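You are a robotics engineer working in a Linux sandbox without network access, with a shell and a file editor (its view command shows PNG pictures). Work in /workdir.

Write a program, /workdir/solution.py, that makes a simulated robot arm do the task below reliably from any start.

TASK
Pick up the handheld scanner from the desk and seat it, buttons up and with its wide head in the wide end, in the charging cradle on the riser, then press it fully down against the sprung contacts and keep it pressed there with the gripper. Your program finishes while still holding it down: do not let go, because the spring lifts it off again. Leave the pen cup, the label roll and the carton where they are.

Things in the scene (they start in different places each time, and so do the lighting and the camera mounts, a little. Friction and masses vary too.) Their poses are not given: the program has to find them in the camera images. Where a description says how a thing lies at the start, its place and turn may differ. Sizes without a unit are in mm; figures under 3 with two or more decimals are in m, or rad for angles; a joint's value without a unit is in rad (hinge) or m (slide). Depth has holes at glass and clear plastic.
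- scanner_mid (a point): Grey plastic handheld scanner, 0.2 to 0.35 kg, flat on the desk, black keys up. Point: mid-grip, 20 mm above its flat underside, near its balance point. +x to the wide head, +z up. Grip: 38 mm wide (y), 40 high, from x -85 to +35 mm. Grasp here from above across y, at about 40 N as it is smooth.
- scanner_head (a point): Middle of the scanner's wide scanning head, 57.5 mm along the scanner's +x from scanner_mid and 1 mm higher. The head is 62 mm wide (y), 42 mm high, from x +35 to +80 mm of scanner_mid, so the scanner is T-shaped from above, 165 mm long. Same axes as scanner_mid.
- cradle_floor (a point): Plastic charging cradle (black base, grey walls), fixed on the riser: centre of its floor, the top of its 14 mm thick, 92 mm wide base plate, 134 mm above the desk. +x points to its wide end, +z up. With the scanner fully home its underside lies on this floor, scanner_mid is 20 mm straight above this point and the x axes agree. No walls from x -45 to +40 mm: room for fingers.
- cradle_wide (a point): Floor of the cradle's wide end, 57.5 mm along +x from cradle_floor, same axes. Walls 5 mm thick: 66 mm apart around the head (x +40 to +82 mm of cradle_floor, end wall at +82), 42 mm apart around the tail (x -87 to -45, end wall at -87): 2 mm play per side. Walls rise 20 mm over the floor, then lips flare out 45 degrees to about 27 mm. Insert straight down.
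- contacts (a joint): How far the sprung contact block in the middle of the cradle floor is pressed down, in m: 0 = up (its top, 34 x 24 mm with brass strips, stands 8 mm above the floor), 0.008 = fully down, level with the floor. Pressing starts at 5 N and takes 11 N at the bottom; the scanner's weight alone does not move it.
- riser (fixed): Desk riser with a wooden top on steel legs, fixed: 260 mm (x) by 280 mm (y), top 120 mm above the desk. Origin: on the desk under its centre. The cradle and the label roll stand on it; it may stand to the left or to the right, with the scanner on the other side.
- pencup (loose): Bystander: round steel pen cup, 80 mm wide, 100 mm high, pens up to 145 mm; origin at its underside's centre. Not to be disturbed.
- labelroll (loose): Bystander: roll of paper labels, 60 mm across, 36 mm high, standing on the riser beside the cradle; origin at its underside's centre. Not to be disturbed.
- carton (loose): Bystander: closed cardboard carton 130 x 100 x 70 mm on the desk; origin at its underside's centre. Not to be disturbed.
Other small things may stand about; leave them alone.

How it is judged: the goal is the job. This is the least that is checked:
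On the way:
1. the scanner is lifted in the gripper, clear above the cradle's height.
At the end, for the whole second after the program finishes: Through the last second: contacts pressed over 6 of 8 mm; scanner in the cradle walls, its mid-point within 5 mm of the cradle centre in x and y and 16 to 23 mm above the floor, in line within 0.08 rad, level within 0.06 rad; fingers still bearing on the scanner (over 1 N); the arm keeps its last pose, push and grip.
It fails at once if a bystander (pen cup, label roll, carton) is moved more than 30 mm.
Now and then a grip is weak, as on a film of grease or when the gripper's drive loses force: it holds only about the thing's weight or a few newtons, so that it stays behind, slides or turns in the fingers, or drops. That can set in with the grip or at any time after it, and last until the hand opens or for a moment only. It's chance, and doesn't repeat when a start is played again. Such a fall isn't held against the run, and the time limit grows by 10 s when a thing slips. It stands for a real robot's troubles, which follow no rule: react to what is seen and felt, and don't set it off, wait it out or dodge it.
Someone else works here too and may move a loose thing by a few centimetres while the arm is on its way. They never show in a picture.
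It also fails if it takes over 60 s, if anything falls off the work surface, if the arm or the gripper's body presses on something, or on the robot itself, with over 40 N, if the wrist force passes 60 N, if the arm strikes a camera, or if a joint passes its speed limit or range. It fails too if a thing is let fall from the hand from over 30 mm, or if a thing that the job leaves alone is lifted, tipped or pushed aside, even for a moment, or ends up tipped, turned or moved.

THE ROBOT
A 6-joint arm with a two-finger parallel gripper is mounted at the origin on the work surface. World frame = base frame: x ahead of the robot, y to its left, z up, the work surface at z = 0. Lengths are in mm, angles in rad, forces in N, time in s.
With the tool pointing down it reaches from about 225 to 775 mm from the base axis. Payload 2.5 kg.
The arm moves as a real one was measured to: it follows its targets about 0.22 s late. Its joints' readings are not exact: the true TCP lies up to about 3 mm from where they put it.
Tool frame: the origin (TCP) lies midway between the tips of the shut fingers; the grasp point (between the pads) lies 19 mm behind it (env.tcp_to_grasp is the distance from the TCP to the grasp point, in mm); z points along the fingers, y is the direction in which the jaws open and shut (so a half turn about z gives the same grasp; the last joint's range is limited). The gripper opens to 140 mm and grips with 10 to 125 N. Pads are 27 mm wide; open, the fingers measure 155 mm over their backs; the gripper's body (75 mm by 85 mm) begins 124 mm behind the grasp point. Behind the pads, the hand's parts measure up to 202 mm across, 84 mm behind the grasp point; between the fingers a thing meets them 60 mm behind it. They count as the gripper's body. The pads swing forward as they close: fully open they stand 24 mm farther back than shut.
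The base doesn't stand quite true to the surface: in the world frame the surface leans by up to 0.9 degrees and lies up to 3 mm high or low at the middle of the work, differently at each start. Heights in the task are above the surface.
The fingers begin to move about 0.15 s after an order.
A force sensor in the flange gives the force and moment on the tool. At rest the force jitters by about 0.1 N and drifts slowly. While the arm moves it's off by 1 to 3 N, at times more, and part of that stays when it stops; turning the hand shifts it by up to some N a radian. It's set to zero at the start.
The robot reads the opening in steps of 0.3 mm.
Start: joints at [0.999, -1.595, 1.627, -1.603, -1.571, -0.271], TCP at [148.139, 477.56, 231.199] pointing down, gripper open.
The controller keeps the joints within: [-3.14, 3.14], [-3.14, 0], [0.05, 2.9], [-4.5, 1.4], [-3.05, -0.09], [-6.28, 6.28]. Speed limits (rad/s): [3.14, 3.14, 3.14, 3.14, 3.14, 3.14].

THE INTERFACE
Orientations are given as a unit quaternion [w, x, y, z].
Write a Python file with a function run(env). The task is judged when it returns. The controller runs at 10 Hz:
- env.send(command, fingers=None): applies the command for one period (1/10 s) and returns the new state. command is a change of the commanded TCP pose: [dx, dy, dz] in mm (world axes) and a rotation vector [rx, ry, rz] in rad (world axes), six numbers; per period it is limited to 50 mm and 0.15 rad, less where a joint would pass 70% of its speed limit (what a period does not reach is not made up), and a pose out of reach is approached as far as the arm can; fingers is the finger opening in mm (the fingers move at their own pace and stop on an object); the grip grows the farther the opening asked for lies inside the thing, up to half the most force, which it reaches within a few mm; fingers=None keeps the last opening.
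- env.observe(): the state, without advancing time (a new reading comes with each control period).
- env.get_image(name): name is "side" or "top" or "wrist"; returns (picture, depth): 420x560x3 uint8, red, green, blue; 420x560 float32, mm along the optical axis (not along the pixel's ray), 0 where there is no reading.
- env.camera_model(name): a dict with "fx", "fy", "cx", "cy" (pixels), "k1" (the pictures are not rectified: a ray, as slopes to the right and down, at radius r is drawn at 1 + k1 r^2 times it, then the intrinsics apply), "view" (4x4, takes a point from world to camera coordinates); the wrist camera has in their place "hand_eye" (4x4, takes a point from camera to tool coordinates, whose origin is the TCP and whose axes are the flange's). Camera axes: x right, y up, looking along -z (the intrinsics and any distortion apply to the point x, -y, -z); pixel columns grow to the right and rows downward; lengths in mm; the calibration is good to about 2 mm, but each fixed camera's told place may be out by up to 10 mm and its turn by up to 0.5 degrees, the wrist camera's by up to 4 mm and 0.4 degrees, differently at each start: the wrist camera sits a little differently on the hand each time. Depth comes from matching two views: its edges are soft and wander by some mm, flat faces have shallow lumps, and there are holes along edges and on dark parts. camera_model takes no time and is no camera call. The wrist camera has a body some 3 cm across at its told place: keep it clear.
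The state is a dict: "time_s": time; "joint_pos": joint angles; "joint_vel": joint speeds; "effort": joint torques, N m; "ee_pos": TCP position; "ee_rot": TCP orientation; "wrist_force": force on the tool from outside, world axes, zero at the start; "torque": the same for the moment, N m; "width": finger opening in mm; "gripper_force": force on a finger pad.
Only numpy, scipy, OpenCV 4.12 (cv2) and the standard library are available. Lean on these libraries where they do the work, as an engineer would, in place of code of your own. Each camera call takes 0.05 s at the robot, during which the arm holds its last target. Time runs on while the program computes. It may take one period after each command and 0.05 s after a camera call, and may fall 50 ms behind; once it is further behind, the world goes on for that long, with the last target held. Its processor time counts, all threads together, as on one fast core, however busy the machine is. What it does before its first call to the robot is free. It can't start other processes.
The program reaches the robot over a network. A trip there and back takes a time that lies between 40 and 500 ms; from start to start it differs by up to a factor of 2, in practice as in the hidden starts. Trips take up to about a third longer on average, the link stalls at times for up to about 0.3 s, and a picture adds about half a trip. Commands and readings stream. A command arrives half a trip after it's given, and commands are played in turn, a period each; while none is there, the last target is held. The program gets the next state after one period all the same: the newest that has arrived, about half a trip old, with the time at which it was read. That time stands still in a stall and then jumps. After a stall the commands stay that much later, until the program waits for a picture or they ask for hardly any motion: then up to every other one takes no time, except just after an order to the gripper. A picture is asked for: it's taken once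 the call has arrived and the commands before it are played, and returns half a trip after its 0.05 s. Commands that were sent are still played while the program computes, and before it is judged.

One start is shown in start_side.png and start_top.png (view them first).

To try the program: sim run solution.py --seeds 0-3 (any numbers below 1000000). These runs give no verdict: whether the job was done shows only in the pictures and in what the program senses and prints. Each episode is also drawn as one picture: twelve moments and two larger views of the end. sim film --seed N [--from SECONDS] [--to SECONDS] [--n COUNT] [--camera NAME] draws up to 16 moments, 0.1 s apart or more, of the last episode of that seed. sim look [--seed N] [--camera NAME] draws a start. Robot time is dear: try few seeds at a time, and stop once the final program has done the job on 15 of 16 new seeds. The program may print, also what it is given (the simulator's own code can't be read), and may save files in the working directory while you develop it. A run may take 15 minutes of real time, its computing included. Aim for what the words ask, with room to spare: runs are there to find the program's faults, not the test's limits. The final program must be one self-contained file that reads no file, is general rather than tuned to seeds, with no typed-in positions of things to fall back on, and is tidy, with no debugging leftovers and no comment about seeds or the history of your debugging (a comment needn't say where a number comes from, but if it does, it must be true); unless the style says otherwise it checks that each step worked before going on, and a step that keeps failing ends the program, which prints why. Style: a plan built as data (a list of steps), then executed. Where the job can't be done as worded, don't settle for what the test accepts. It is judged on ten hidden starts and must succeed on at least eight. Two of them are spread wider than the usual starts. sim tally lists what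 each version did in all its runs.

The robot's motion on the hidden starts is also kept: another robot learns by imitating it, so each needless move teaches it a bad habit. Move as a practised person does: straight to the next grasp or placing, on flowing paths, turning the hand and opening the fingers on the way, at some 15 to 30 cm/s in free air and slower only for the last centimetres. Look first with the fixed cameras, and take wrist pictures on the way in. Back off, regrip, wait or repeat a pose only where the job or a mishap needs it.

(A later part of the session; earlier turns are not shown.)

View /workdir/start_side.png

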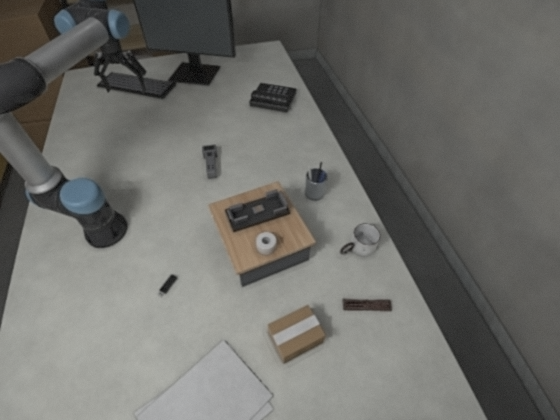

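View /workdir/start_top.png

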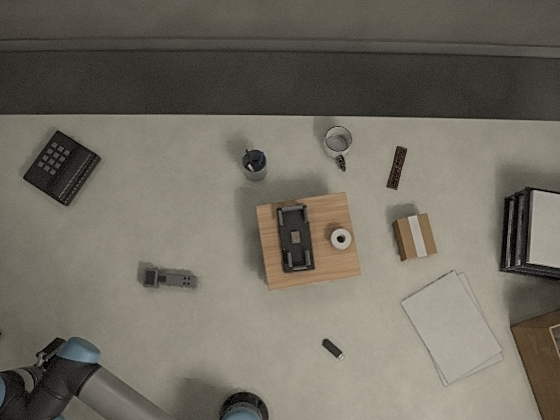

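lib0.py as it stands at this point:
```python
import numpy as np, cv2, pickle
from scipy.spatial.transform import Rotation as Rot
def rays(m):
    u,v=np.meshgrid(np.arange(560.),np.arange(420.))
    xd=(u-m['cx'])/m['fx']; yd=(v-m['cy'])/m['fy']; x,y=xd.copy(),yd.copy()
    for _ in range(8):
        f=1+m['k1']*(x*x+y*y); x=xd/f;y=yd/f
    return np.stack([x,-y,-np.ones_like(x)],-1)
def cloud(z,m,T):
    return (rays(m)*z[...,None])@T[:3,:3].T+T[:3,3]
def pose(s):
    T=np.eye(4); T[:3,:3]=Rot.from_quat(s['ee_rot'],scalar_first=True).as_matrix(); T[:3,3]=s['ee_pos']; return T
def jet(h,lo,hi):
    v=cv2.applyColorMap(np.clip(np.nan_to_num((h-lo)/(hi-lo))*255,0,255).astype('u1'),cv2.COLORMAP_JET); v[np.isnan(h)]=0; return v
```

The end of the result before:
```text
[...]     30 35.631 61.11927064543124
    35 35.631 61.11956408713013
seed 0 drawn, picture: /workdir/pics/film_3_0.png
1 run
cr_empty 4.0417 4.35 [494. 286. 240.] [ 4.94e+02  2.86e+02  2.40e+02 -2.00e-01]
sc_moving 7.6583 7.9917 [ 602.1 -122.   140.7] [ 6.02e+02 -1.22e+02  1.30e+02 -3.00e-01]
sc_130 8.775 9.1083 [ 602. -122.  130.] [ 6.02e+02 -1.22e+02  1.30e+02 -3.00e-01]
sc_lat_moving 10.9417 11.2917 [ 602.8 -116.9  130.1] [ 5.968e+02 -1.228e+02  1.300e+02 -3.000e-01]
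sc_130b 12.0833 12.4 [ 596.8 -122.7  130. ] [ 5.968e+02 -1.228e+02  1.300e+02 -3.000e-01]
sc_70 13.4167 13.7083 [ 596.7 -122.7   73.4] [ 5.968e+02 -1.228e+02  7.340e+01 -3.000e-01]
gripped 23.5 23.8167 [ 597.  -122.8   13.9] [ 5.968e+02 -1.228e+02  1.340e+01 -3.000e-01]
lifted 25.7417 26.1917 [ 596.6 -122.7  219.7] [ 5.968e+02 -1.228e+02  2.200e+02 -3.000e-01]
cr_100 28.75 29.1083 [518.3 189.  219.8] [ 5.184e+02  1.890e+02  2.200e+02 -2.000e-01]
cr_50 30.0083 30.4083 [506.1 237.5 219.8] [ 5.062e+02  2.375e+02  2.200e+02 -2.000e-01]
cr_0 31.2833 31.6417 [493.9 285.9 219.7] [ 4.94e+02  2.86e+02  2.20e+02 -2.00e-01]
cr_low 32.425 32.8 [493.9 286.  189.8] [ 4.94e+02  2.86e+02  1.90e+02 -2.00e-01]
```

View /workdir/m.png

View /workdir/m2.png

View /workdir/m3.png

```bash
cd /workdir; cat > pl.py <<'E'
from lib0 import *
import sys
np.set_printoptions(suppress=True,linewidth=200)
log,pics=pickle.load(open(sys.argv[1],'rb'))
for i,(c,f,s) in enumerate(log):
    if int(sys.argv[2])<=i<int(sys.argv[3]): print(i,'%.2f'%s['time_s'],c.round(2),f,s['ee_pos'].round(1),s['wrist_force'].round(1),s['torque'].round(2),'%.1f %.1f'%(s['width'],s['gripper_force']))
E
python3 pl.py data/q0.pkl 0 130; python3 pl.py data/q0.pkl 195 290
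```

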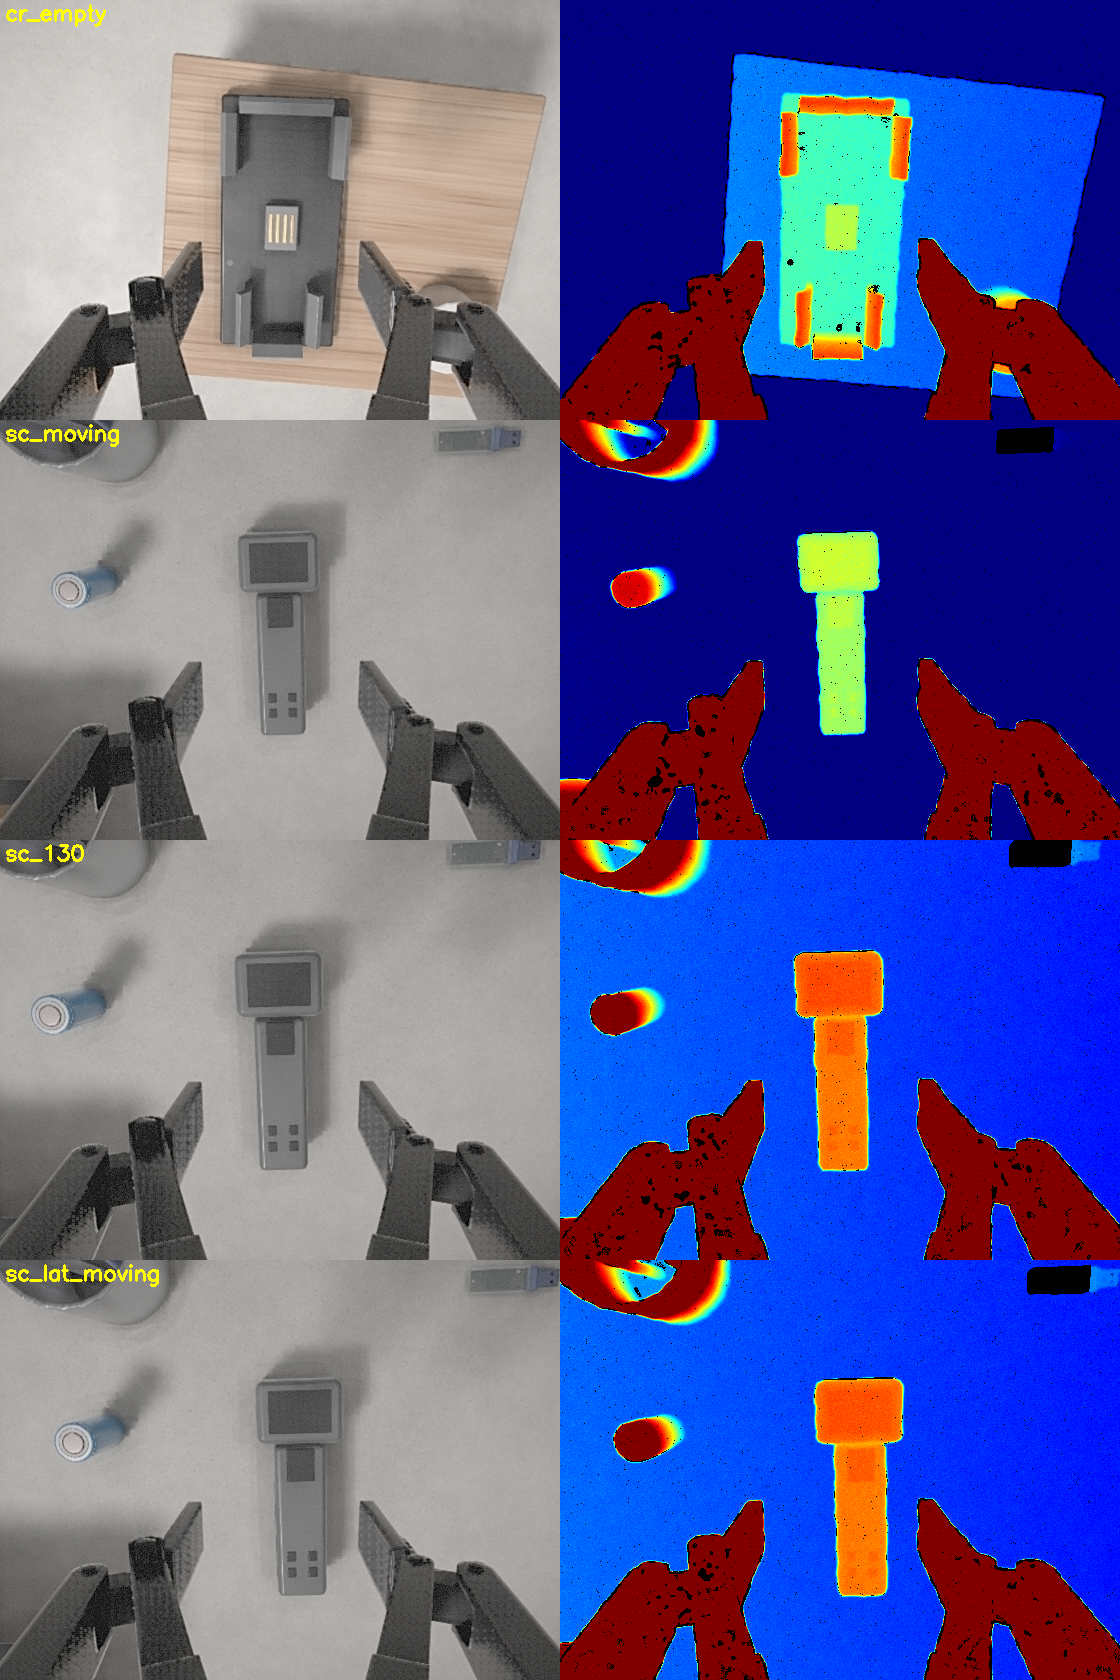

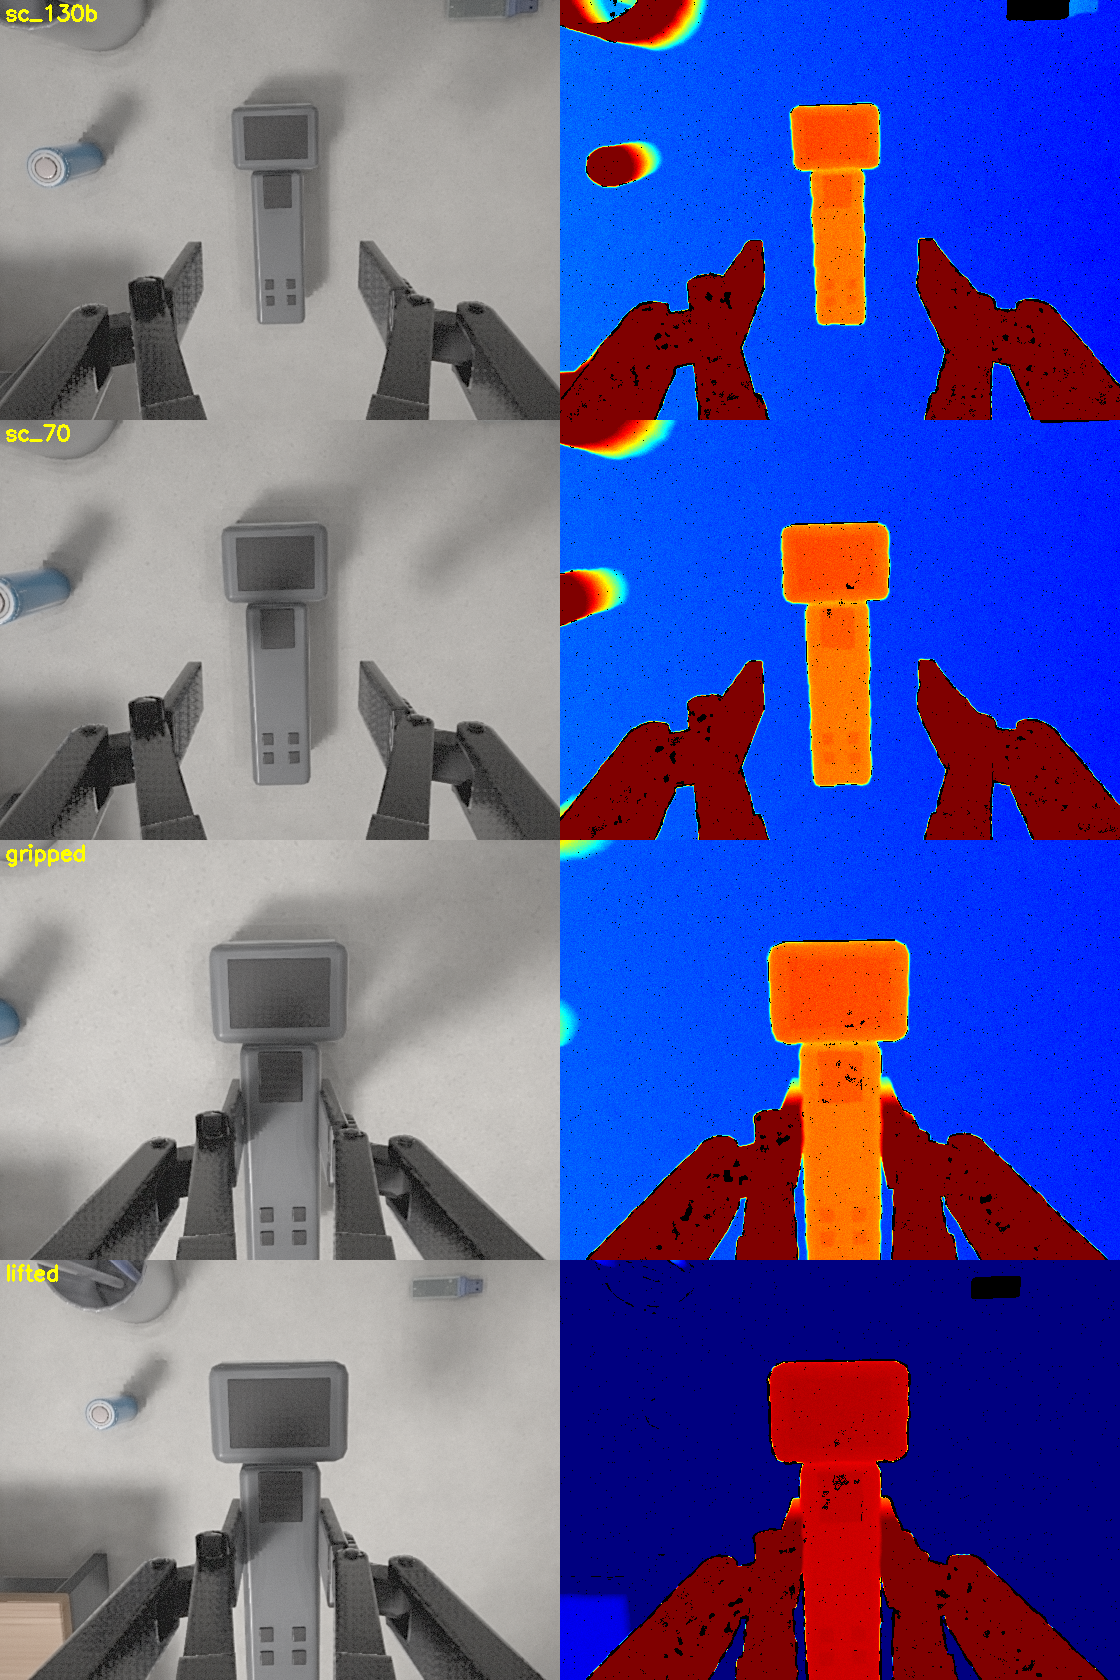

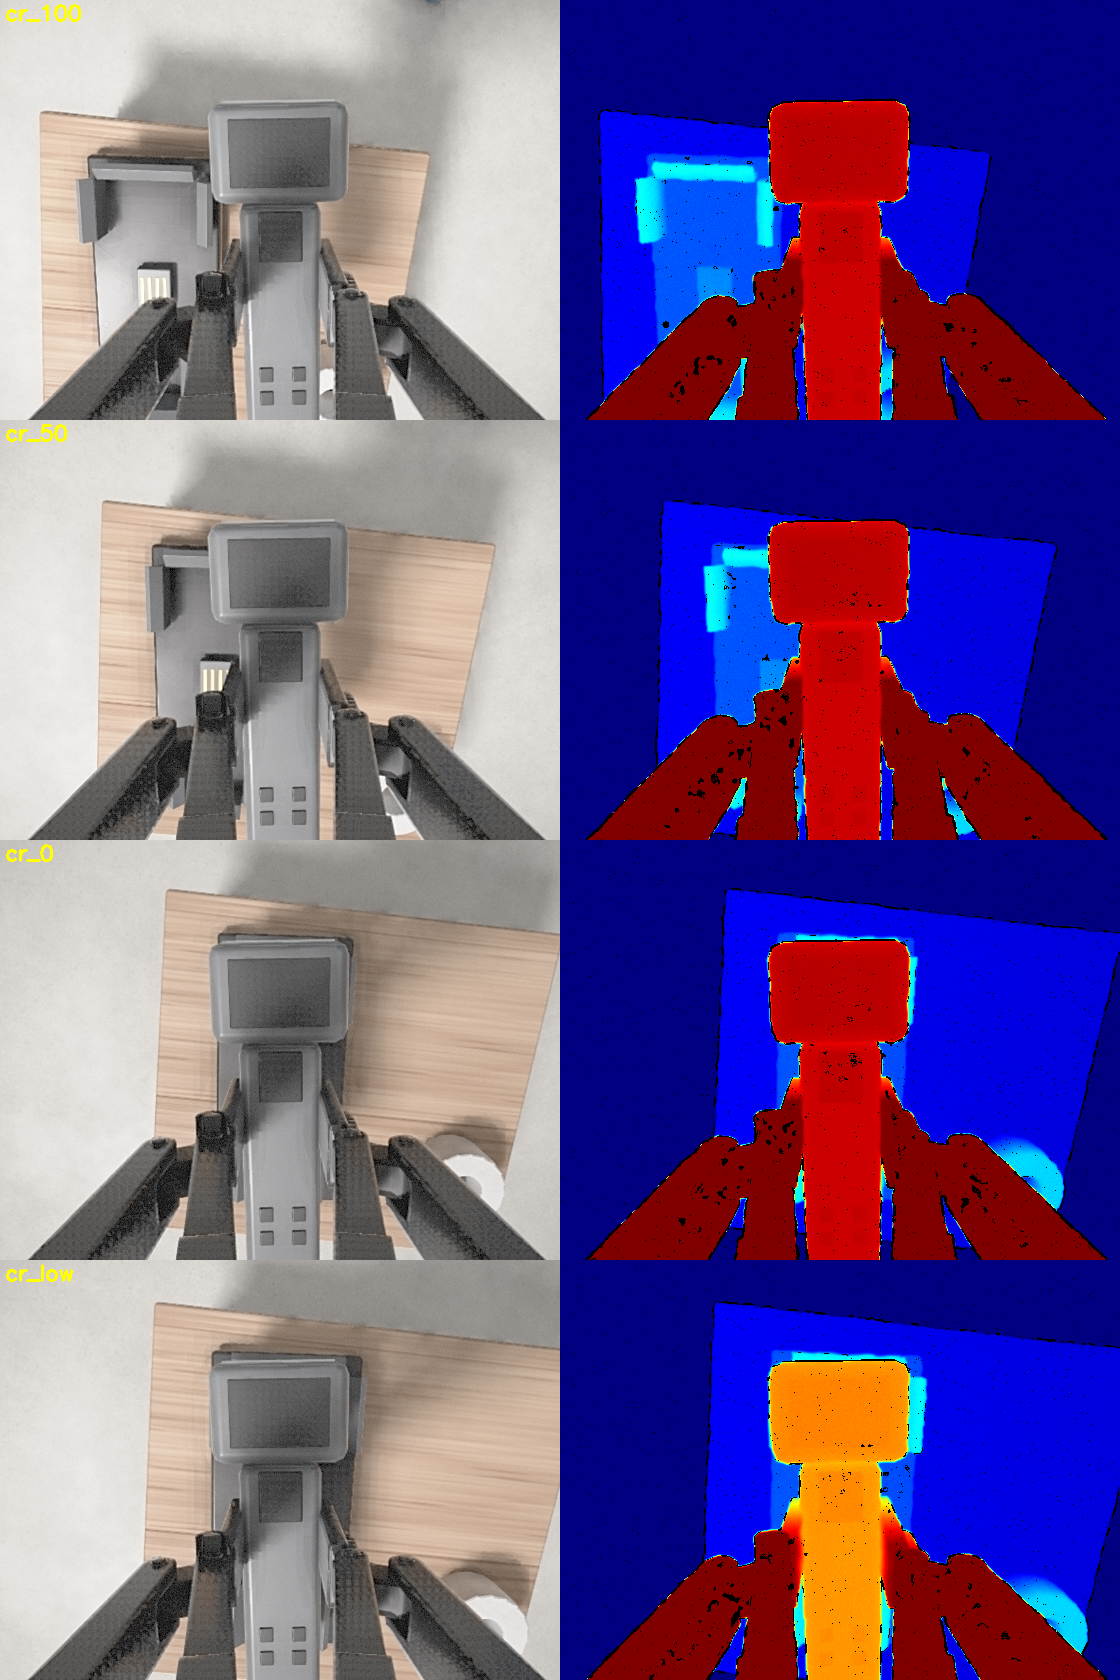

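```text
0 0.93 [149.89 476.57 231.22   1.26] 80 [148.1 477.6 231.2] [ 0.   0.  -0.1] [0.   0.   0.01] 139.9 0.0
1 1.02 [154.94 473.77 231.35   1.24] 80 [148.2 477.6 231.2] [-0.1 -0.2 -0.1] [0.01 0.01 0.  ] 139.9 0.0
2 1.12 [163.   469.31 231.56   1.21] 80 [148.3 477.5 231.2] [-0.3  0.3 -0.2] [0.01 0.03 0.01] 139.9 0.0
3 1.22 [173.76 463.35 231.83   1.16] 80 [149.5 476.8 231.3] [ 0.2  0.5 -0.8] [ 0.04  0.02 -0.  ] 123.9 0.0
4 1.33 [186.92 456.06 232.17   1.11] 80 [153.5 474.6 231.3] [-1.1  0.6 -0.4] [0.04 0.05 0.01] 94.9 0.0
5 1.44 [202.18 447.61 232.56   1.04] 80 [160.1 471.  231.5] [-0.3 -0.  -0.2] [ 0.03  0.04 -0.  ] 79.9 0.0
6 1.52 [219.24 438.16 232.99   0.97] 80 [165.8 467.8 231.6] [-0.2  0.8 -0.1] [0.03 0.06 0.  ] 79.9 0.0
7 1.64 [237.81 427.88 233.47   0.9 ] 80 [178.  461.3 231.9] [0.6 0.3 0.7] [ 0.02  0.03 -0.01] 79.9 0.0
8 1.74 [257.57 416.93 233.97   0.81] 80 [190.8 454.3 232.3] [ 0.9  0.5 -0.2] [ 0.03  0.   -0.01] 79.9 0.0
9 1.82 [278.24 405.49 234.5    0.73] 80 [201.9 448.3 232.6] [ 0.5  0.2 -0.8] [ 0.02  0.01 -0.01] 79.9 0.0
10 1.92 [299.5  393.71 235.04   0.64] 80 [218.2 439.4 233. ] [ 1.7 -0.1  0. ] [ 0.01 -0.03 -0.01] 79.9 0.0
11 2.03 [321.07 381.77 235.59   0.55] 80 [238.7 428.2 233.5] [ 1.9  0.  -0.1] [-0.01 -0.03 -0.  ] 79.9 0.0
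12 2.11 [342.64 369.83 236.14   0.46] 80 [252.9 420.4 233.9] [ 1.7 -0.2 -0.3] [-0.01 -0.05 -0.01] 79.9 0.0
13 2.22 [363.9  358.05 236.68   0.37] 80 [274.6 408.5 234.4] [ 1.  -1.6 -0.3] [-0.04 -0.05 -0.  ] 79.9 0.0
14 2.33 [384.57 346.6  237.21   0.28] 80 [299.  395.1 235. ] [ 2.9 -0.3 -0.4] [-0.05 -0.09 -0.02] 79.9 0.0
15 2.43 [404.33 335.66 237.71   0.2 ] 80 [320.2 383.4 235.6] [ 3.1 -1.4 -0.7] [-0.06 -0.1  -0.01] 79.9 0.0
16 2.52 [422.9  325.38 238.19   0.12] 80 [338.  373.5 236.1] [ 2.8 -2.3 -0.3] [-0.07 -0.12 -0.03] 79.9 0.0
17 2.64 [439.96 315.93 238.62   0.05] 80 [364.3 359.  236.8] [ 3.8 -2.6 -0.3] [-0.1  -0.14 -0.04] 79.9 0.0
18 2.73 [455.22 307.48 239.01  -0.01] 80 [381.3 349.5 237.3] [ 4.1 -2.7 -1.2] [-0.13 -0.14 -0.03] 79.9 0.0
19 2.83 [468.38 300.19 239.35  -0.07] 80 [402.5 337.7 237.8] [ 4.3 -2.9 -0.4] [-0.14 -0.16 -0.03] 79.9 0.0
20 2.92 [479.14 294.23 239.62  -0.11] 80 [419.4 328.2 238.3] [ 5.1 -4.1 -0.6] [-0.16 -0.17 -0.03] 79.9 0.0
21 3.03 [487.19 289.77 239.83  -0.15] 80 [437.8 317.9 238.7] [ 5.  -4.6  0.6] [-0.15 -0.19 -0.05] 79.9 0.0
22 3.13 [492.25 286.97 239.96  -0.17] 80 [452.9 309.4 239.1] [ 4.3 -5.  -0.3] [-0.2  -0.19 -0.06] 79.9 0.0
23 3.24 [494.   286.   240.    -0.17] 80 [466.9 301.5 239.4] [ 4.7 -5.3  0.1] [-0.2  -0.18 -0.06] 79.9 0.0
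24 3.33 [494.   286.   240.    -0.17] None [476.5 296.  239.6] [ 4.7 -5.4 -0.5] [-0.21 -0.2  -0.06] 79.9 0.0
25 3.44 [494.   286.   240.    -0.17] None [485.  291.2 239.8] [ 4.2 -5.5  0.2] [-0.21 -0.19 -0.06] 79.9 0.0
26 3.54 [494.   286.   240.    -0.17] None [489.8 288.4 239.9] [ 4.5 -5.5 -0.8] [-0.21 -0.19 -0.06] 79.9 0.0
27 3.64 [494.   286.   240.    -0.17] None [492.3 287.  240. ] [ 4.2 -6.  -0.9] [-0.22 -0.18 -0.06] 79.9 0.0
28 3.74 [494.   286.   240.    -0.17] None [493.3 286.4 240. ] [ 4.  -5.6 -0.5] [-0.2  -0.15 -0.06] 79.9 0.0
29 3.83 [494.   286.   240.    -0.17] None [493.7 286.2 240. ] [ 4.1 -5.8 -0.3] [-0.2  -0.15 -0.06] 79.9 0.0
30 3.94 [494.   286.   240.    -0.17] None [493.9 286.1 240. ] [ 3.9 -5.5 -0.5] [-0.2  -0.14 -0.05] 79.9 0.0
31 4.04 [494.   286.   240.    -0.17] None [494. 286. 240.] [ 4.1 -5.4 -0.2] [-0.18 -0.14 -0.06] 79.9 0.0
32 4.44 [494.47 284.24 239.91  -0.17] None [494. 286. 240.] [ 4.1 -5.4 -0.3] [-0.2  -0.14 -0.06] 79.9 0.0
33 4.57 [495.82 279.13 239.66  -0.18] None [494. 286. 240.] [ 4.1 -5.5 -0.3] [-0.19 -0.15 -0.06] 79.9 0.0
34 4.66 [497.98 270.96 239.26  -0.18] None [494.  285.8 240. ] [ 3.9 -5.4 -0.2] [-0.17 -0.13 -0.06] 79.9 0.0
35 4.77 [500.88 260.   238.73  -0.18] None [494.3 284.7 240. ] [ 3.8 -5.4 -0.4] [-0.15 -0.13 -0.06] 79.9 0.0
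36 4.87 [504.45 246.54 238.07  -0.18] None [495.2 281.7 239.8] [ 4.  -5.4 -0.2] [-0.15 -0.13 -0.05] 79.9 0.0
37 4.97 [508.6  230.84 237.3   -0.19] None [496.7 276.1 239.5] [ 4.1 -5.1 -0. ] [-0.14 -0.13 -0.06] 79.9 0.0
38 5.06 [513.27 213.2  236.43  -0.19] None [498.7 268.5 239.1] [ 4.5 -5.5 -0.5] [-0.14 -0.15 -0.07] 79.9 0.0
39 5.17 [518.38 193.89 235.48  -0.19] None [502.  256.6 238.6] [ 3.6 -6.2 -0.3] [-0.14 -0.13 -0.05] 79.9 0.0
40 5.26 [523.86 173.18 234.47  -0.2 ] None [505.3 244.3 238. ] [ 4.4 -5.8  0.3] [-0.15 -0.14 -0.06] 79.9 0.0
41 5.34 [529.64 151.36 233.4   -0.2 ] None [508.8 231.6 237.4] [ 4.1 -5.   0.2] [-0.14 -0.13 -0.05] 79.9 0.0
42 5.46 [535.64 128.71 232.29  -0.21] None [514.2 211.4 236.4] [ 3.7 -5.3 -0. ] [-0.15 -0.14 -0.06] 79.9 0.0
43 5.57 [541.78 105.49 231.15  -0.21] None [519.9 190.6 235.4] [ 3.9 -5.9  0.3] [-0.17 -0.14 -0.06] 79.9 0.0
44 5.67 [548.    82.   230.    -0.22] None [525.4 170.1 234.4] [ 5.4 -5.3  0.5] [-0.17 -0.17 -0.08] 79.9 0.0
45 5.75 [554.22  58.51 228.85  -0.22] None [530.2 152.1 233.4] [ 4.5 -5.6  0.2] [-0.16 -0.15 -0.06] 79.9 0.0
46 5.86 [560.36  35.29 227.71  -0.23] None [536.7 127.9 232.3] [ 4.6 -5.9 -0. ] [-0.19 -0.16 -0.06] 79.9 0.0
47 5.97 [566.36  12.64 226.6   -0.23] None [543.3 103.  231. ] [ 5.  -5.5  0.9] [-0.18 -0.16 -0.06] 79.9 0.0
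48 6.07 [572.14  -9.18 225.53  -0.24] None [549.5  79.8 229.9] [ 4.5 -4.9  0.2] [-0.19 -0.17 -0.07] 79.9 0.0
49 6.16 [577.62 -29.89 224.52  -0.24] None [555.2  58.5 228.9] [ 3.7 -5.5 -0. ] [-0.2  -0.14 -0.06] 79.9 0.0
50 6.27 [582.73 -49.2  223.57  -0.25] None [561.7  33.7 227.7] [ 3.5 -6.2 -0.3] [-0.21 -0.14 -0.06] 79.9 0.0
51 6.36 [587.4  -66.84 222.7   -0.25] None [567.   13.4 226.6] [ 4.3 -6.3 -0.1] [-0.23 -0.16 -0.06] 79.9 0.0
52 6.42 [591.55 -82.54 221.93  -0.25] None [570.7  -0.6 226. ] [ 3.5 -5.7 -0.5] [-0.2  -0.15 -0.06] 79.9 0.0
53 6.55 [595.12 -96.   221.27  -0.26] None [577.3 -26.  224.8] [ 3.3 -6.4 -0.3] [-0.22 -0.14 -0.07] 79.9 0.0
54 6.66 [ 598.02 -106.96  220.74   -0.26] None [582.7 -46.6 223.8] [ 5.3 -5.5 -0.1] [-0.22 -0.16 -0.06] 79.9 0.0
55 6.76 [ 600.18 -115.13  220.34   -0.26] None [587.2 -64.1 222.9] [ 3.8 -6.1 -0. ] [-0.23 -0.14 -0.06] 79.9 0.0
56 6.87 [ 601.53 -120.24  220.09   -0.26] None [591.6 -80.9 222.1] [ 4.1 -5.6  0.5] [-0.22 -0.15 -0.06] 79.9 0.0
57 6.95 [ 602.   -122.    220.     -0.26] None [594.4 -92.1 221.5] [ 3.9 -6.4  0.3] [-0.26 -0.15 -0.06] 79.9 0.0
58 7.07 [ 602.   -122.    207.14   -0.26] None [ 597.7 -104.8  220.9] [ 4.  -6.1  0.1] [-0.26 -0.16 -0.06] 79.9 0.0
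59 7.17 [ 602.   -122.    194.29   -0.26] None [ 599.7 -112.8  220.4] [ 4.6 -5.7  0.6] [-0.26 -0.17 -0.06] 79.9 0.0
60 7.27 [ 602.   -122.    181.43   -0.26] None [ 601.  -117.7  219.5] [ 4.2 -5.8  0.6] [-0.25 -0.18 -0.06] 79.9 0.0
61 7.35 [ 602.   -122.    168.57   -0.26] None [ 601.6 -120.   215.3] [ 4.7 -6.3  1.1] [-0.26 -0.16 -0.07] 79.9 0.0
62 7.47 [ 602.   -122.    155.71   -0.26] None [ 602.1 -121.4  204.6] [ 4.5 -5.9  0.3] [-0.22 -0.18 -0.07] 79.9 0.0
63 7.54 [ 602.   -122.    142.86   -0.26] None [ 602.2 -121.7  196.1] [ 4.5 -5.5  0. ] [-0.22 -0.15 -0.07] 79.9 0.0
64 7.66 [ 602.   -122.    130.     -0.26] None [ 602.2 -122.   181.8] [ 4.3 -6.2  0.2] [-0.21 -0.16 -0.06] 79.9 0.0
65 8.07 [ 602.   -122.    130.     -0.26] None [ 602.  -122.   135.7] [ 4.2 -5.8 -0.4] [-0.21 -0.15 -0.06] 79.9 0.0
66 8.18 [ 602.   -122.    130.     -0.26] None [ 602. -122.  132.] [ 4.4 -6.2 -0. ] [-0.22 -0.16 -0.06] 79.9 0.0
67 8.28 [ 602.   -122.    130.     -0.26] None [ 602.  -122.   130.9] [ 4.3 -6.2  0.2] [-0.21 -0.15 -0.06] 79.9 0.0
68 8.38 [ 602.   -122.    130.     -0.26] None [ 602.  -122.   130.3] [ 4.  -6.2  0.5] [-0.21 -0.15 -0.06] 79.9 0.0
69 8.49 [ 602.   -122.    130.     -0.26] None [ 602.  -122.   130.1] [ 4.3 -6.4  0.4] [-0.22 -0.15 -0.07] 79.9 0.0
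70 8.58 [ 602.   -122.    130.     -0.26] None [ 602. -122.  130.] [ 4.2 -6.1  0.4] [-0.22 -0.15 -0.06] 79.9 0.0
71 8.69 [ 602.   -122.    130.     -0.26] None [ 602. -122.  130.] [ 4.1 -6.2  0.5] [-0.22 -0.15 -0.08] 79.9 0.0
72 8.78 [ 602.   -122.    130.     -0.26] None [ 602. -122.  130.] [ 4.4 -6.3  0.4] [-0.21 -0.15 -0.06] 79.9 0.0
73 9.43 [ 607.43 -115.87  130.     -0.26] None [ 602. -122.  130.] [ 4.2 -6.4  0.5] [-0.22 -0.16 -0.06] 79.9 0.0
74 9.56 [ 619.38 -102.38  130.     -0.26] None [ 602. -122.  130.] [ 4.2 -6.1  0.6] [-0.22 -0.15 -0.06] 79.9 0.0
75 9.66 [631.32 -88.88 130.    -0.26] None [ 602.7 -121.3  130. ] [ 3.9 -7.4  0.4] [-0.29 -0.09 -0.07] 79.9 0.0
76 9.77 [636.75 -82.75 130.    -0.26] None [ 606.5 -117.1  130.1] [ 3.  -6.9  0.2] [-0.32 -0.05 -0.06] 79.9 0.0
77 9.86 [636.75 -82.75 130.    -0.26] None [ 613.3 -109.6  130.1] [ 3.1 -6.8 -0.1] [-0.28 -0.09 -0.06] 79.9 0.0
78 9.96 [636.75 -82.75 130.    -0.26] None [622.6 -99.2 130.1] [ 3.8 -6.5 -0.5] [-0.21 -0.17 -0.07] 79.9 0.0
79 10.05 [636.75 -82.75 130.    -0.26] None [629.5 -91.3 130.1] [ 4.6 -4.9 -0.2] [-0.12 -0.22 -0.07] 79.9 0.0
80 10.17 [636.75 -82.75 130.    -0.26] None [634.  -85.9 130. ] [ 4.5 -5.7 -0.3] [-0.18 -0.19 -0.07] 79.9 0.0
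81 10.25 [636.75 -82.75 130.    -0.26] None [635.4 -84.2 130. ] [ 4.  -6.3 -0.1] [-0.21 -0.17 -0.06] 79.9 0.0
82 10.37 [636.75 -82.75 130.    -0.26] None [636.3 -83.3 130. ] [ 4.  -6.6  0.1] [-0.22 -0.16 -0.07] 79.9 0.0
83 10.47 [630.08 -89.42 130.    -0.26] None [636.6 -82.9 130. ] [ 4.5 -6.1 -0. ] [-0.22 -0.15 -0.06] 79.9 0.0
84 10.57 [623.42 -96.08 130.    -0.26] None [636.7 -82.8 130. ] [ 4.1 -6.5 -0.1] [-0.23 -0.14 -0.07] 79.9 0.0
85 10.64 [ 616.75 -102.75  130.     -0.26] None [636.6 -82.9 130. ] [ 4.5 -6.4 -0.1] [-0.2  -0.2  -0.06] 79.9 0.0
86 10.76 [ 610.08 -109.42  130.     -0.26] None [634.2 -85.2 129.9] [ 4.1 -6.   0.4] [-0.16 -0.18 -0.06] 79.9 0.0
87 10.87 [ 603.42 -116.08  130.     -0.26] None [629.1 -90.4 130. ] [ 4.2 -6.  -0. ] [-0.19 -0.17 -0.07] 79.9 0.0
88 10.94 [ 596.75 -122.75  130.     -0.26] None [624.8 -94.8 130. ] [ 4.8 -6.1 -0.6] [-0.2  -0.17 -0.07] 79.9 0.0
89 11.39 [ 596.75 -122.75  130.     -0.26] None [ 599.5 -120.2  130.1] [ 4.3 -6.1  0.1] [-0.25 -0.13 -0.06] 79.9 0.0
90 11.49 [ 596.75 -122.75  130.     -0.26] None [ 597.9 -121.7  130. ] [ 4.3 -5.9 -0.6] [-0.23 -0.15 -0.07] 79.9 0.0
91 11.59 [ 596.75 -122.75  130.     -0.26] None [ 597.2 -122.3  130. ] [ 4.6 -5.6  0.1] [-0.21 -0.16 -0.07] 79.9 0.0
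92 11.66 [ 596.75 -122.75  130.     -0.26] None [ 597.  -122.5  130. ] [ 4.6 -5.9  0.1] [-0.21 -0.16 -0.07] 79.9 0.0
93 11.79 [ 596.75 -122.75  130.     -0.26] None [ 596.8 -122.7  130. ] [ 4.9 -5.8 -0.4] [-0.2  -0.16 -0.07] 79.9 0.0
94 11.89 [ 596.75 -122.75  130.     -0.26] None [ 596.8 -122.7  130. ] [ 5.1 -6.  -0.3] [-0.21 -0.17 -0.06] 79.9 0.0
95 11.99 [ 596.75 -122.75  130.     -0.26] None [ 596.8 -122.7  130. ] [ 4.9 -5.7 -0.1] [-0.21 -0.17 -0.06] 79.9 0.0
96 12.08 [ 596.75 -122.75  130.     -0.26] None [ 596.8 -122.7  130. ] [ 4.8 -5.9 -0.1] [-0.21 -0.17 -0.06] 79.9 0.0
97 12.51 [ 596.75 -122.75  121.16   -0.26] None [ 596.7 -122.7  130. ] [ 4.9 -5.7 -0.3] [-0.21 -0.17 -0.07] 79.9 0.0
98 12.62 [ 596.75 -122.75  101.7    -0.26] None [ 596.8 -122.7  130. ] [ 5.  -5.9 -0.2] [-0.21 -0.16 -0.07] 79.9 0.0
99 12.71 [ 596.75 -122.75   82.24   -0.26] None [ 596.9 -122.8  129. ] [ 4.8 -6.   0.7] [-0.21 -0.17 -0.07] 79.9 0.0
100 12.81 [ 596.75 -122.75   73.4    -0.26] None [ 597.1 -122.8  123.3] [ 4.5 -5.6  1.3] [-0.2  -0.16 -0.07] 79.9 0.0
101 12.91 [ 596.75 -122.75   73.4    -0.26] None [ 597.2 -122.9  110.8] [ 4.3 -6.4  0.5] [-0.22 -0.16 -0.07] 79.9 0.0
102 12.99 [ 596.75 -122.75   73.4    -0.26] None [ 597.1 -122.9   98. ] [ 4.2 -6.6 -0.2] [-0.22 -0.15 -0.06] 79.9 0.0
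103 13.09 [ 596.75 -122.75   73.4    -0.26] None [ 596.8 -122.7   85.5] [ 4.4 -5.8 -0.9] [-0.22 -0.15 -0.07] 79.9 0.0
104 13.22 [ 596.75 -122.75   73.4    -0.26] None [ 596.7 -122.7   77.5] [ 4.4 -6.4 -0.2] [-0.22 -0.16 -0.07] 79.9 0.0
105 13.32 [ 596.75 -122.75   73.4    -0.26] None [ 596.7 -122.7   75.1] [ 4.1 -6.7  0. ] [-0.23 -0.14 -0.06] 79.9 0.0
106 13.42 [ 596.75 -122.75   73.4    -0.26] None [ 596.7 -122.7   74.1] [ 3.7 -6.   0.2] [-0.2  -0.14 -0.06] 79.9 0.0
107 13.79 [ 596.75 -122.75   71.72   -0.26] None [ 596.7 -122.7   73.4] [ 3.8 -6.1  0.1] [-0.22 -0.14 -0.06] 79.9 0.0
108 13.91 [ 596.75 -122.75   67.16   -0.26] None [ 596.7 -122.7   73.4] [ 3.9 -6.1  0.4] [-0.22 -0.13 -0.06] 79.9 0.0
109 14.01 [ 596.75 -122.75   60.44   -0.26] None [ 596.8 -122.7   73.3] [ 3.9 -6.   0.4] [-0.21 -0.14 -0.06] 79.9 0.0
110 14.11 [ 596.75 -122.75   52.28   -0.26] None [ 596.8 -122.7   72.4] [ 4.  -5.9  0.7] [-0.21 -0.14 -0.06] 79.9 0.0
111 14.21 [ 596.75 -122.75   43.4    -0.26] None [ 596.9 -122.8   69.7] [ 4.4 -6.1  0.6] [-0.21 -0.14 -0.06] 79.9 0.0
112 14.30 [ 596.75 -122.75   34.52   -0.26] None [ 596.8 -122.7   65.3] [ 4.3 -6.   0.6] [-0.22 -0.15 -0.07] 79.9 0.0
113 14.39 [ 596.75 -122.75   26.36   -0.26] None [ 596.9 -122.8   59.6] [ 4.4 -6.5  0.4] [-0.23 -0.16 -0.07] 79.9 0.0
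114 14.49 [ 596.75 -122.75   19.64   -0.26] None [ 596.9 -122.8   51.9] [ 4.5 -5.9  0.5] [-0.21 -0.16 -0.07] 79.9 0.0
115 14.59 [ 596.75 -122.75   15.08   -0.26] None [ 596.9 -122.8   43.6] [ 4.5 -6.  -0.3] [-0.22 -0.16 -0.06] 79.9 0.0
116 14.69 [ 596.75 -122.75   13.4    -0.26] None [ 596.9 -122.8   35.3] [ 4.3 -6.  -0.2] [-0.2  -0.15 -0.07] 79.9 0.0
117 14.81 [ 596.75 -122.75   13.4    -0.26] None [ 596.8 -122.8   26.5] [ 4.6 -5.9  0.7] [-0.21 -0.16 -0.06] 79.9 0.0
118 14.91 [ 596.75 -122.75   13.4    -0.26] None [ 596.7 -122.7   20.5] [ 4.1 -6.5 -0.5] [-0.22 -0.16 -0.07] 79.9 0.0
119 14.99 [ 596.75 -122.75   13.4    -0.26] None [ 596.7 -122.7   17.2] [ 4.1 -6.  -0. ] [-0.21 -0.15 -0.06] 79.9 0.0
120 15.07 [ 596.75 -122.75   13.4    -0.26] None [ 596.7 -122.7   15.4] [ 4.1 -6.2  0.2] [-0.22 -0.15 -0.07] 79.9 0.0
121 15.21 [ 596.75 -122.75   13.4    -0.26] None [ 596.7 -122.7   14. ] [ 3.9 -6.4  0.4] [-0.21 -0.15 -0.06] 79.9 0.0
122 15.31 [ 596.75 -122.75   13.4    -0.26] 44 [ 596.7 -122.7   13.6] [ 4.1 -6.4  0.4] [-0.21 -0.14 -0.07] 79.9 0.0
123 15.41 [ 596.75 -122.75   13.4    -0.26] 44 [ 596.7 -122.7   13.5] [ 4.2 -6.5  0.4] [-0.22 -0.15 -0.06] 79.9 0.0
124 15.47 [ 596.75 -122.75   13.4    -0.26] 44 [ 596.8 -122.7   13.5] [ 4.1 -6.5  0.2] [-0.22 -0.15 -0.06] 79.9 0.0
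125 15.61 [ 596.75 -122.75   13.4    -0.26] 44 [ 596.8 -122.7   13.4] [ 4.  -6.5  0.1] [-0.22 -0.15 -0.06] 65.9 0.0
126 15.69 [ 596.75 -122.75   13.4    -0.26] 44 [ 596.8 -122.8   13.4] [ 4.  -6.5  0.1] [-0.22 -0.15 -0.07] 46.0 0.0
127 15.79 [ 596.75 -122.75   13.4    -0.26] 44 [ 596.8 -122.7   13.5] [ 4.3 -6.3  0.2] [-0.22 -0.15 -0.07] 44.0 0.0
128 15.91 [ 596.75 -122.75   13.4    -0.26] 44 [ 596.7 -122.7   13.4] [ 4.1 -6.2  0.3] [-0.22 -0.15 -0.06] 44.0 0.0
129 16.01 [ 596.75 -122.75   13.4    -0.26] 44 [ 596.7 -122.7   13.4] [ 4.2 -6.3  0.3] [-0.23 -0.15 -0.06] 44.0 0.0
195 22.58 [ 596.75 -122.75   13.4    -0.26] 35 [ 597.  -122.8   13.9] [ 3.1 -5.8  5.8] [0.08 0.26 0.  ] 35.6 61.1
196 22.71 [ 596.75 -122.75   13.4    -0.26] 35 [ 597.  -122.8   13.9] [ 3.3 -5.8  5.9] [ 0.08  0.26 -0.  ] 35.6 61.1
197 22.79 [ 596.75 -122.75   13.4    -0.26] 35 [ 597.  -122.8   13.8] [ 3.1 -5.8  5.8] [0.08 0.26 0.01] 35.6 61.1
198 22.90 [ 596.75 -122.75   13.4    -0.26] 35 [ 597.  -122.8   13.8] [ 3.1 -5.9  5.8] [0.08 0.27 0.01] 35.6 61.1
199 23.01 [ 596.75 -122.75   13.4    -0.26] 35 [ 597.  -122.8   13.9] [ 3.  -5.7  5.9] [0.08 0.26 0.01] 35.6 61.1
200 23.09 [ 596.75 -122.75   13.4    -0.26] 35 [ 597.  -122.8   13.9] [ 3.2 -5.9  5.8] [0.07 0.27 0.  ] 35.6 61.1
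201 23.21 [ 596.75 -122.75   13.4    -0.26] 35 [ 597.  -122.8   13.9] [ 3.1 -5.8  5.8] [0.08 0.26 0.01] 35.6 61.1
202 23.31 [ 596.75 -122.75   13.4    -0.26] 33 [ 597.  -122.8   13.9] [ 3.1 -5.7  5.8] [0.08 0.26 0.01] 35.6 61.1
203 23.41 [ 596.75 -122.75   13.4    -0.26] 33 [ 597.  -122.8   13.8] [ 2.9 -5.8  5.9] [0.08 0.26 0.01] 35.6 61.1
204 23.50 [ 596.75 -122.75   13.4    -0.26] 33 [ 597.  -122.8   13.9] [ 3.2 -5.9  5.8] [0.08 0.26 0.02] 35.6 61.1
205 23.93 [ 596.75 -122.75   16.87   -0.26] None [ 597.  -122.8   13.8] [ 3.1 -5.8  5.7] [0.07 0.26 0.  ] 35.6 61.1
206 24.06 [ 596.75 -122.75   26.56   -0.26] None [ 597.  -122.8   13.9] [ 3.  -5.9  5.8] [0.08 0.27 0.01] 35.6 61.1
207 24.06 [ 596.75 -122.75   41.32   -0.26] None [ 597.  -122.8   13.9] [ 3.  -5.9  5.8] [0.08 0.27 0.01] 35.6 61.1
208 24.06 [ 596.75 -122.75   60.04   -0.26] None [ 597.  -122.8   13.9] [ 3.  -5.9  5.8] [0.08 0.27 0.01] 35.6 61.1
209 24.34 [ 596.75 -122.75   81.57   -0.26] None [ 596.5 -122.6   19.4] [ 4.6 -6.8 -2.1] [-0.22 -0.18 -0.07] 35.6 61.2
210 24.44 [ 596.75 -122.75  104.8    -0.26] None [ 596.7 -122.7   23.2] [ 3.9 -6.5 -2.5] [-0.22 -0.17 -0.07] 35.6 61.2
211 24.50 [ 596.75 -122.75  128.59   -0.26] None [ 596.5 -122.6   25.4] [ 3.8 -6.1 -4. ] [-0.2  -0.14 -0.06] 35.6 61.2
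212 24.66 [ 596.75 -122.75  151.82   -0.26] None [ 596.6 -122.6   40.7] [ 4.1 -5.4 -3.4] [-0.2  -0.16 -0.07] 35.6 61.2
213 24.76 [ 596.75 -122.75  173.36   -0.26] None [ 596.8 -122.7   56.9] [ 3.7 -5.9 -4. ] [-0.2  -0.16 -0.06] 35.6 61.2
214 24.86 [ 596.75 -122.75  192.07   -0.26] None [ 597.1 -122.9   76.5] [ 4.8 -5.7 -3.5] [-0.21 -0.16 -0.06] 35.6 61.2
215 24.96 [ 596.75 -122.75  206.83   -0.26] None [ 597.3 -123.    98.3] [ 4.3 -5.7 -3.3] [-0.22 -0.17 -0.07] 35.6 61.2
216 25.06 [ 596.75 -122.75  216.52   -0.26] None [ 597.5 -123.1  121.1] [ 4.7 -6.  -3.1] [-0.22 -0.16 -0.07] 35.6 61.2
217 25.16 [ 596.75 -122.75  220.     -0.26] None [ 597.5 -123.1  143.7] [ 4.1 -6.8 -2.3] [-0.22 -0.16 -0.07] 35.6 61.2
218 25.25 [ 596.75 -122.75  220.     -0.26] None [ 597.5 -123.1  163.3] [ 5.2 -7.3 -2.1] [-0.21 -0.17 -0.07] 35.6 61.2
219 25.33 [ 596.75 -122.75  220.     -0.26] None [ 597.5 -123.1  179.5] [ 3.8 -6.4 -2.7] [-0.22 -0.17 -0.07] 35.6 61.2
220 25.46 [ 596.75 -122.75  220.     -0.26] None [ 597.3 -123.   199.2] [ 3.9 -5.9 -2.5] [-0.22 -0.16 -0.06] 35.6 61.2
221 25.56 [ 596.75 -122.75  220.     -0.26] None [ 597.1 -122.9  209.6] [ 4.3 -6.1 -2.4] [-0.23 -0.15 -0.06] 35.6 61.2
222 25.64 [ 596.75 -122.75  220.     -0.26] None [ 596.9 -122.8  214.8] [ 4.2 -5.8 -2.4] [-0.21 -0.16 -0.06] 35.6 61.2
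223 25.74 [ 596.75 -122.75  220.     -0.26] None [ 596.8 -122.7  217.7] [ 4.3 -5.8 -2.1] [-0.21 -0.16 -0.06] 35.6 61.2
224 26.28 [ 596.18 -120.49  220.     -0.26] None [ 596.6 -122.7  219.8] [ 4.3 -6.1 -2.5] [-0.22 -0.17 -0.07] 35.6 61.2
225 26.38 [ 594.56 -114.02  220.     -0.26] None [ 596.6 -122.7  219.8] [ 4.1 -6.2 -2.6] [-0.21 -0.16 -0.08] 35.6 61.2
226 26.48 [ 591.99 -103.81  220.     -0.26] None [ 596.6 -122.5  219.8] [ 4.3 -6.5 -2.5] [-0.24 -0.17 -0.07] 35.6 61.2
227 26.59 [588.6  -90.33 220.    -0.25] None [ 596.2 -121.   219.7] [ 4.  -7.  -2.5] [-0.3  -0.17 -0.07] 35.6 61.2
228 26.65 [584.5  -74.04 220.    -0.25] None [ 595.7 -119.   219.7] [ 4.4 -6.7 -2.7] [-0.32 -0.18 -0.06] 35.6 61.2
229 26.78 [579.82 -55.41 220.    -0.24] None [ 593.5 -110.2  219.7] [ 4.4 -7.5 -2.7] [-0.33 -0.19 -0.07] 35.6 61.2
230 26.89 [574.67 -34.91 220.    -0.24] None [590.8 -99.1 219.7] [ 4.4 -6.  -3. ] [-0.3  -0.19 -0.06] 35.6 61.2
231 26.92 [569.16 -13.01 220.    -0.23] None [590.1 -96.  219.7] [ 4.5 -6.5 -3.1] [-0.31 -0.18 -0.07] 35.6 61.2
232 26.92 [563.42   9.83 220.    -0.22] None [590.1 -96.  219.7] [ 4.5 -6.5 -3.1] [-0.31 -0.18 -0.07] 35.6 61.2
233 27.19 [557.56  33.13 220.    -0.22] None [579.5 -52.8 219.8] [ 3.2 -4.9 -1.9] [ 0.02 -0.09 -0.07] 35.6 61.2
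234 27.27 [551.71  56.44 220.    -0.21] None [577.3 -44.5 219.9] [ 4.7 -5.9 -2.9] [-0.14 -0.15 -0.07] 35.6 61.2
235 27.39 [545.97  79.28 220.    -0.21] None [573.8 -30.8 219.8] [ 4.4 -6.7 -3.1] [-0.37 -0.2  -0.07] 35.6 61.2
236 27.49 [540.46 101.18 220.    -0.2 ] None [569.7 -13.7 219.7] [ 4.8 -6.1 -2.1] [-0.3  -0.2  -0.07] 35.6 61.2
237 27.57 [535.31 121.68 220.    -0.19] None [565.6   3.2 219.8] [ 4.2 -5.8 -2.4] [-0.25 -0.17 -0.05] 35.6 61.2
238 27.69 [530.62 140.3  220.    -0.19] None [559.3  28.9 219.8] [ 4.4 -6.3 -3.2] [-0.23 -0.16 -0.06] 35.6 61.2
239 27.77 [526.53 156.59 220.    -0.18] None [555.1  45.9 219.8] [ 4.3 -5.8 -2.1] [-0.21 -0.16 -0.07] 35.6 61.2
240 27.88 [523.14 170.08 220.    -0.18] None [548.4  72.2 219.8] [ 4.2 -5.9 -2.8] [-0.17 -0.16 -0.05] 35.6 61.2
241 27.97 [520.57 180.29 220.    -0.18] None [543.9  90.4 219.8] [ 4.2 -6.5 -3. ] [-0.19 -0.14 -0.07] 35.6 61.2
242 28.07 [518.95 186.76 220.    -0.18] None [538.1 112.9 219.8] [ 4.2 -5.7 -1.9] [-0.16 -0.15 -0.06] 35.6 61.2
243 28.18 [518.38 189.02 220.    -0.17] None [532.9 133.4 219.8] [ 4.3 -5.9 -3.2] [-0.14 -0.16 -0.07] 35.6 61.2
244 28.27 [518.38 189.02 220.    -0.17] None [528.9 148.7 219.8] [ 3.6 -5.6 -2.7] [-0.12 -0.14 -0.07] 35.6 61.2
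245 28.39 [518.38 189.02 220.    -0.17] None [524.7 165.  219.8] [ 4.6 -5.2 -2.6] [-0.1  -0.15 -0.06] 35.6 61.2
246 28.42 [518.38 189.02 220.    -0.17] None [523.9 167.9 219.8] [ 3.5 -5.4 -2.1] [-0.1  -0.14 -0.06] 35.6 61.2
247 28.42 [518.38 189.02 220.    -0.17] None [523.9 167.9 219.8] [ 3.5 -5.4 -2.1] [-0.1  -0.14 -0.06] 35.6 61.2
248 28.69 [518.38 189.02 220.    -0.17] None [519.  186.2 219.8] [ 4.6 -5.1 -2.6] [-0.13 -0.16 -0.06] 35.6 61.2
249 28.75 [518.38 189.02 220.    -0.17] None [518.7 187.3 219.8] [ 4.2 -5.4 -2.4] [-0.14 -0.16 -0.07] 35.6 61.2
250 29.20 [515.22 201.59 220.    -0.17] None [518.2 189.  219.8] [ 4.4 -5.9 -2.4] [-0.2  -0.17 -0.05] 35.6 61.2
251 29.31 [509.35 224.94 220.    -0.17] None [518.2 189.  219.8] [ 4.3 -5.7 -2.5] [-0.2  -0.17 -0.07] 35.6 61.2
252 29.39 [506.19 237.51 220.    -0.17] None [518.2 189.2 219.8] [ 4.3 -6.5 -2.9] [-0.34 -0.19 -0.07] 35.6 61.2
253 29.49 [506.19 237.51 220.    -0.17] None [517.2 193.3 219.8] [ 4.5 -7.1 -2.5] [-0.45 -0.21 -0.06] 35.6 61.2
254 29.61 [506.19 237.51 220.    -0.17] None [513.9 207.5 219.8] [ 4.5 -5.1 -3.5] [-0.23 -0.19 -0.07] 35.6 61.2
255 29.70 [506.19 237.51 220.    -0.17] None [510.6 220.7 219.8] [ 4.8 -5.  -3.5] [-0.03 -0.14 -0.06] 35.6 61.2
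256 29.80 [506.19 237.51 220.    -0.17] None [508.1 230.  219.8] [ 4.2 -4.5 -2.5] [-0.04 -0.14 -0.07] 35.6 61.2
257 29.88 [506.19 237.51 220.    -0.17] None [507.  233.9 219.8] [ 4.3 -5.1 -2.7] [-0.1  -0.14 -0.06] 35.6 61.2
258 30.01 [506.19 237.51 220.    -0.17] None [506.4 236.3 219.8] [ 4.7 -5.6 -2.6] [-0.17 -0.18 -0.07] 35.6 61.2
259 30.51 [503.03 250.08 220.    -0.17] None [506.1 237.5 219.8] [ 4.7 -5.9 -2.6] [-0.2  -0.18 -0.06] 35.6 61.2
260 30.60 [497.16 273.43 220.    -0.17] None [506.1 237.5 219.8] [ 4.9 -6.  -2.3] [-0.19 -0.18 -0.07] 35.6 61.2
261 30.71 [494.   286.   220.    -0.17] None [505.6 239.7 219.8] [ 4.5 -6.8 -2.1] [-0.36 -0.22 -0.07] 35.6 61.2
262 30.81 [494.   286.   220.    -0.17] None [503.4 248.8 219.8] [ 4.6 -6.6 -2.3] [-0.36 -0.22 -0.07] 35.6 61.2
263 30.91 [494.   286.   220.    -0.17] None [500.1 262.3 219.8] [ 4.3 -6.1 -2.5] [-0.18 -0.17 -0.06] 35.6 61.2
264 31.00 [494.   286.   220.    -0.17] None [497.3 273.4 219.8] [ 4.4 -4.9 -2.3] [-0.03 -0.15 -0.07] 35.6 61.2
265 31.11 [494.   286.   220.    -0.17] None [495.3 280.9 219.8] [ 4.1 -5.3 -2.7] [-0.08 -0.14 -0.06] 35.6 61.2
266 31.20 [494.   286.   220.    -0.17] None [494.5 283.7 219.8] [ 4.7 -5.4 -2.6] [-0.14 -0.17 -0.07] 35.6 61.2
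267 31.28 [494.   286.   220.    -0.17] None [494.1 285.  219.7] [ 5.  -5.5 -2.9] [-0.17 -0.18 -0.07] 35.6 61.2
268 31.73 [494.   286.   205.    -0.17] None [493.9 286.  219.8] [ 4.6 -6.  -2.8] [-0.2  -0.17 -0.05] 35.6 61.2
269 31.82 [494.   286.   190.    -0.17] None [493.9 286.  219.8] [ 4.8 -5.9 -2.5] [-0.19 -0.17 -0.07] 35.6 61.2
270 31.82 [494.   286.   190.    -0.17] None [493.9 286.  219.8] [ 4.8 -5.9 -2.5] [-0.19 -0.17 -0.07] 35.6 61.2
271 32.04 [494.   286.   190.    -0.17] None [494.2 286.1 209.5] [ 4.5 -5.  -1.6] [-0.17 -0.17 -0.07] 35.6 61.2
272 32.13 [494.   286.   190.    -0.17] None [494.  286.  200.2] [ 4.3 -5.4 -2.8] [-0.18 -0.17 -0.06] 35.6 61.2
273 32.24 [494.   286.   190.    -0.17] None [493.8 286.  193.9] [ 4.3 -5.3 -3.1] [-0.18 -0.16 -0.06] 35.6 61.2
274 32.33 [494.   286.   190.    -0.17] None [493.9 286.  191.7] [ 4.2 -5.4 -2.6] [-0.17 -0.16 -0.06] 35.6 61.2
275 32.42 [494.   286.   190.    -0.17] None [493.8 286.  190.6] [ 4.6 -5.3 -2.4] [-0.17 -0.17 -0.05] 35.6 61.2
```

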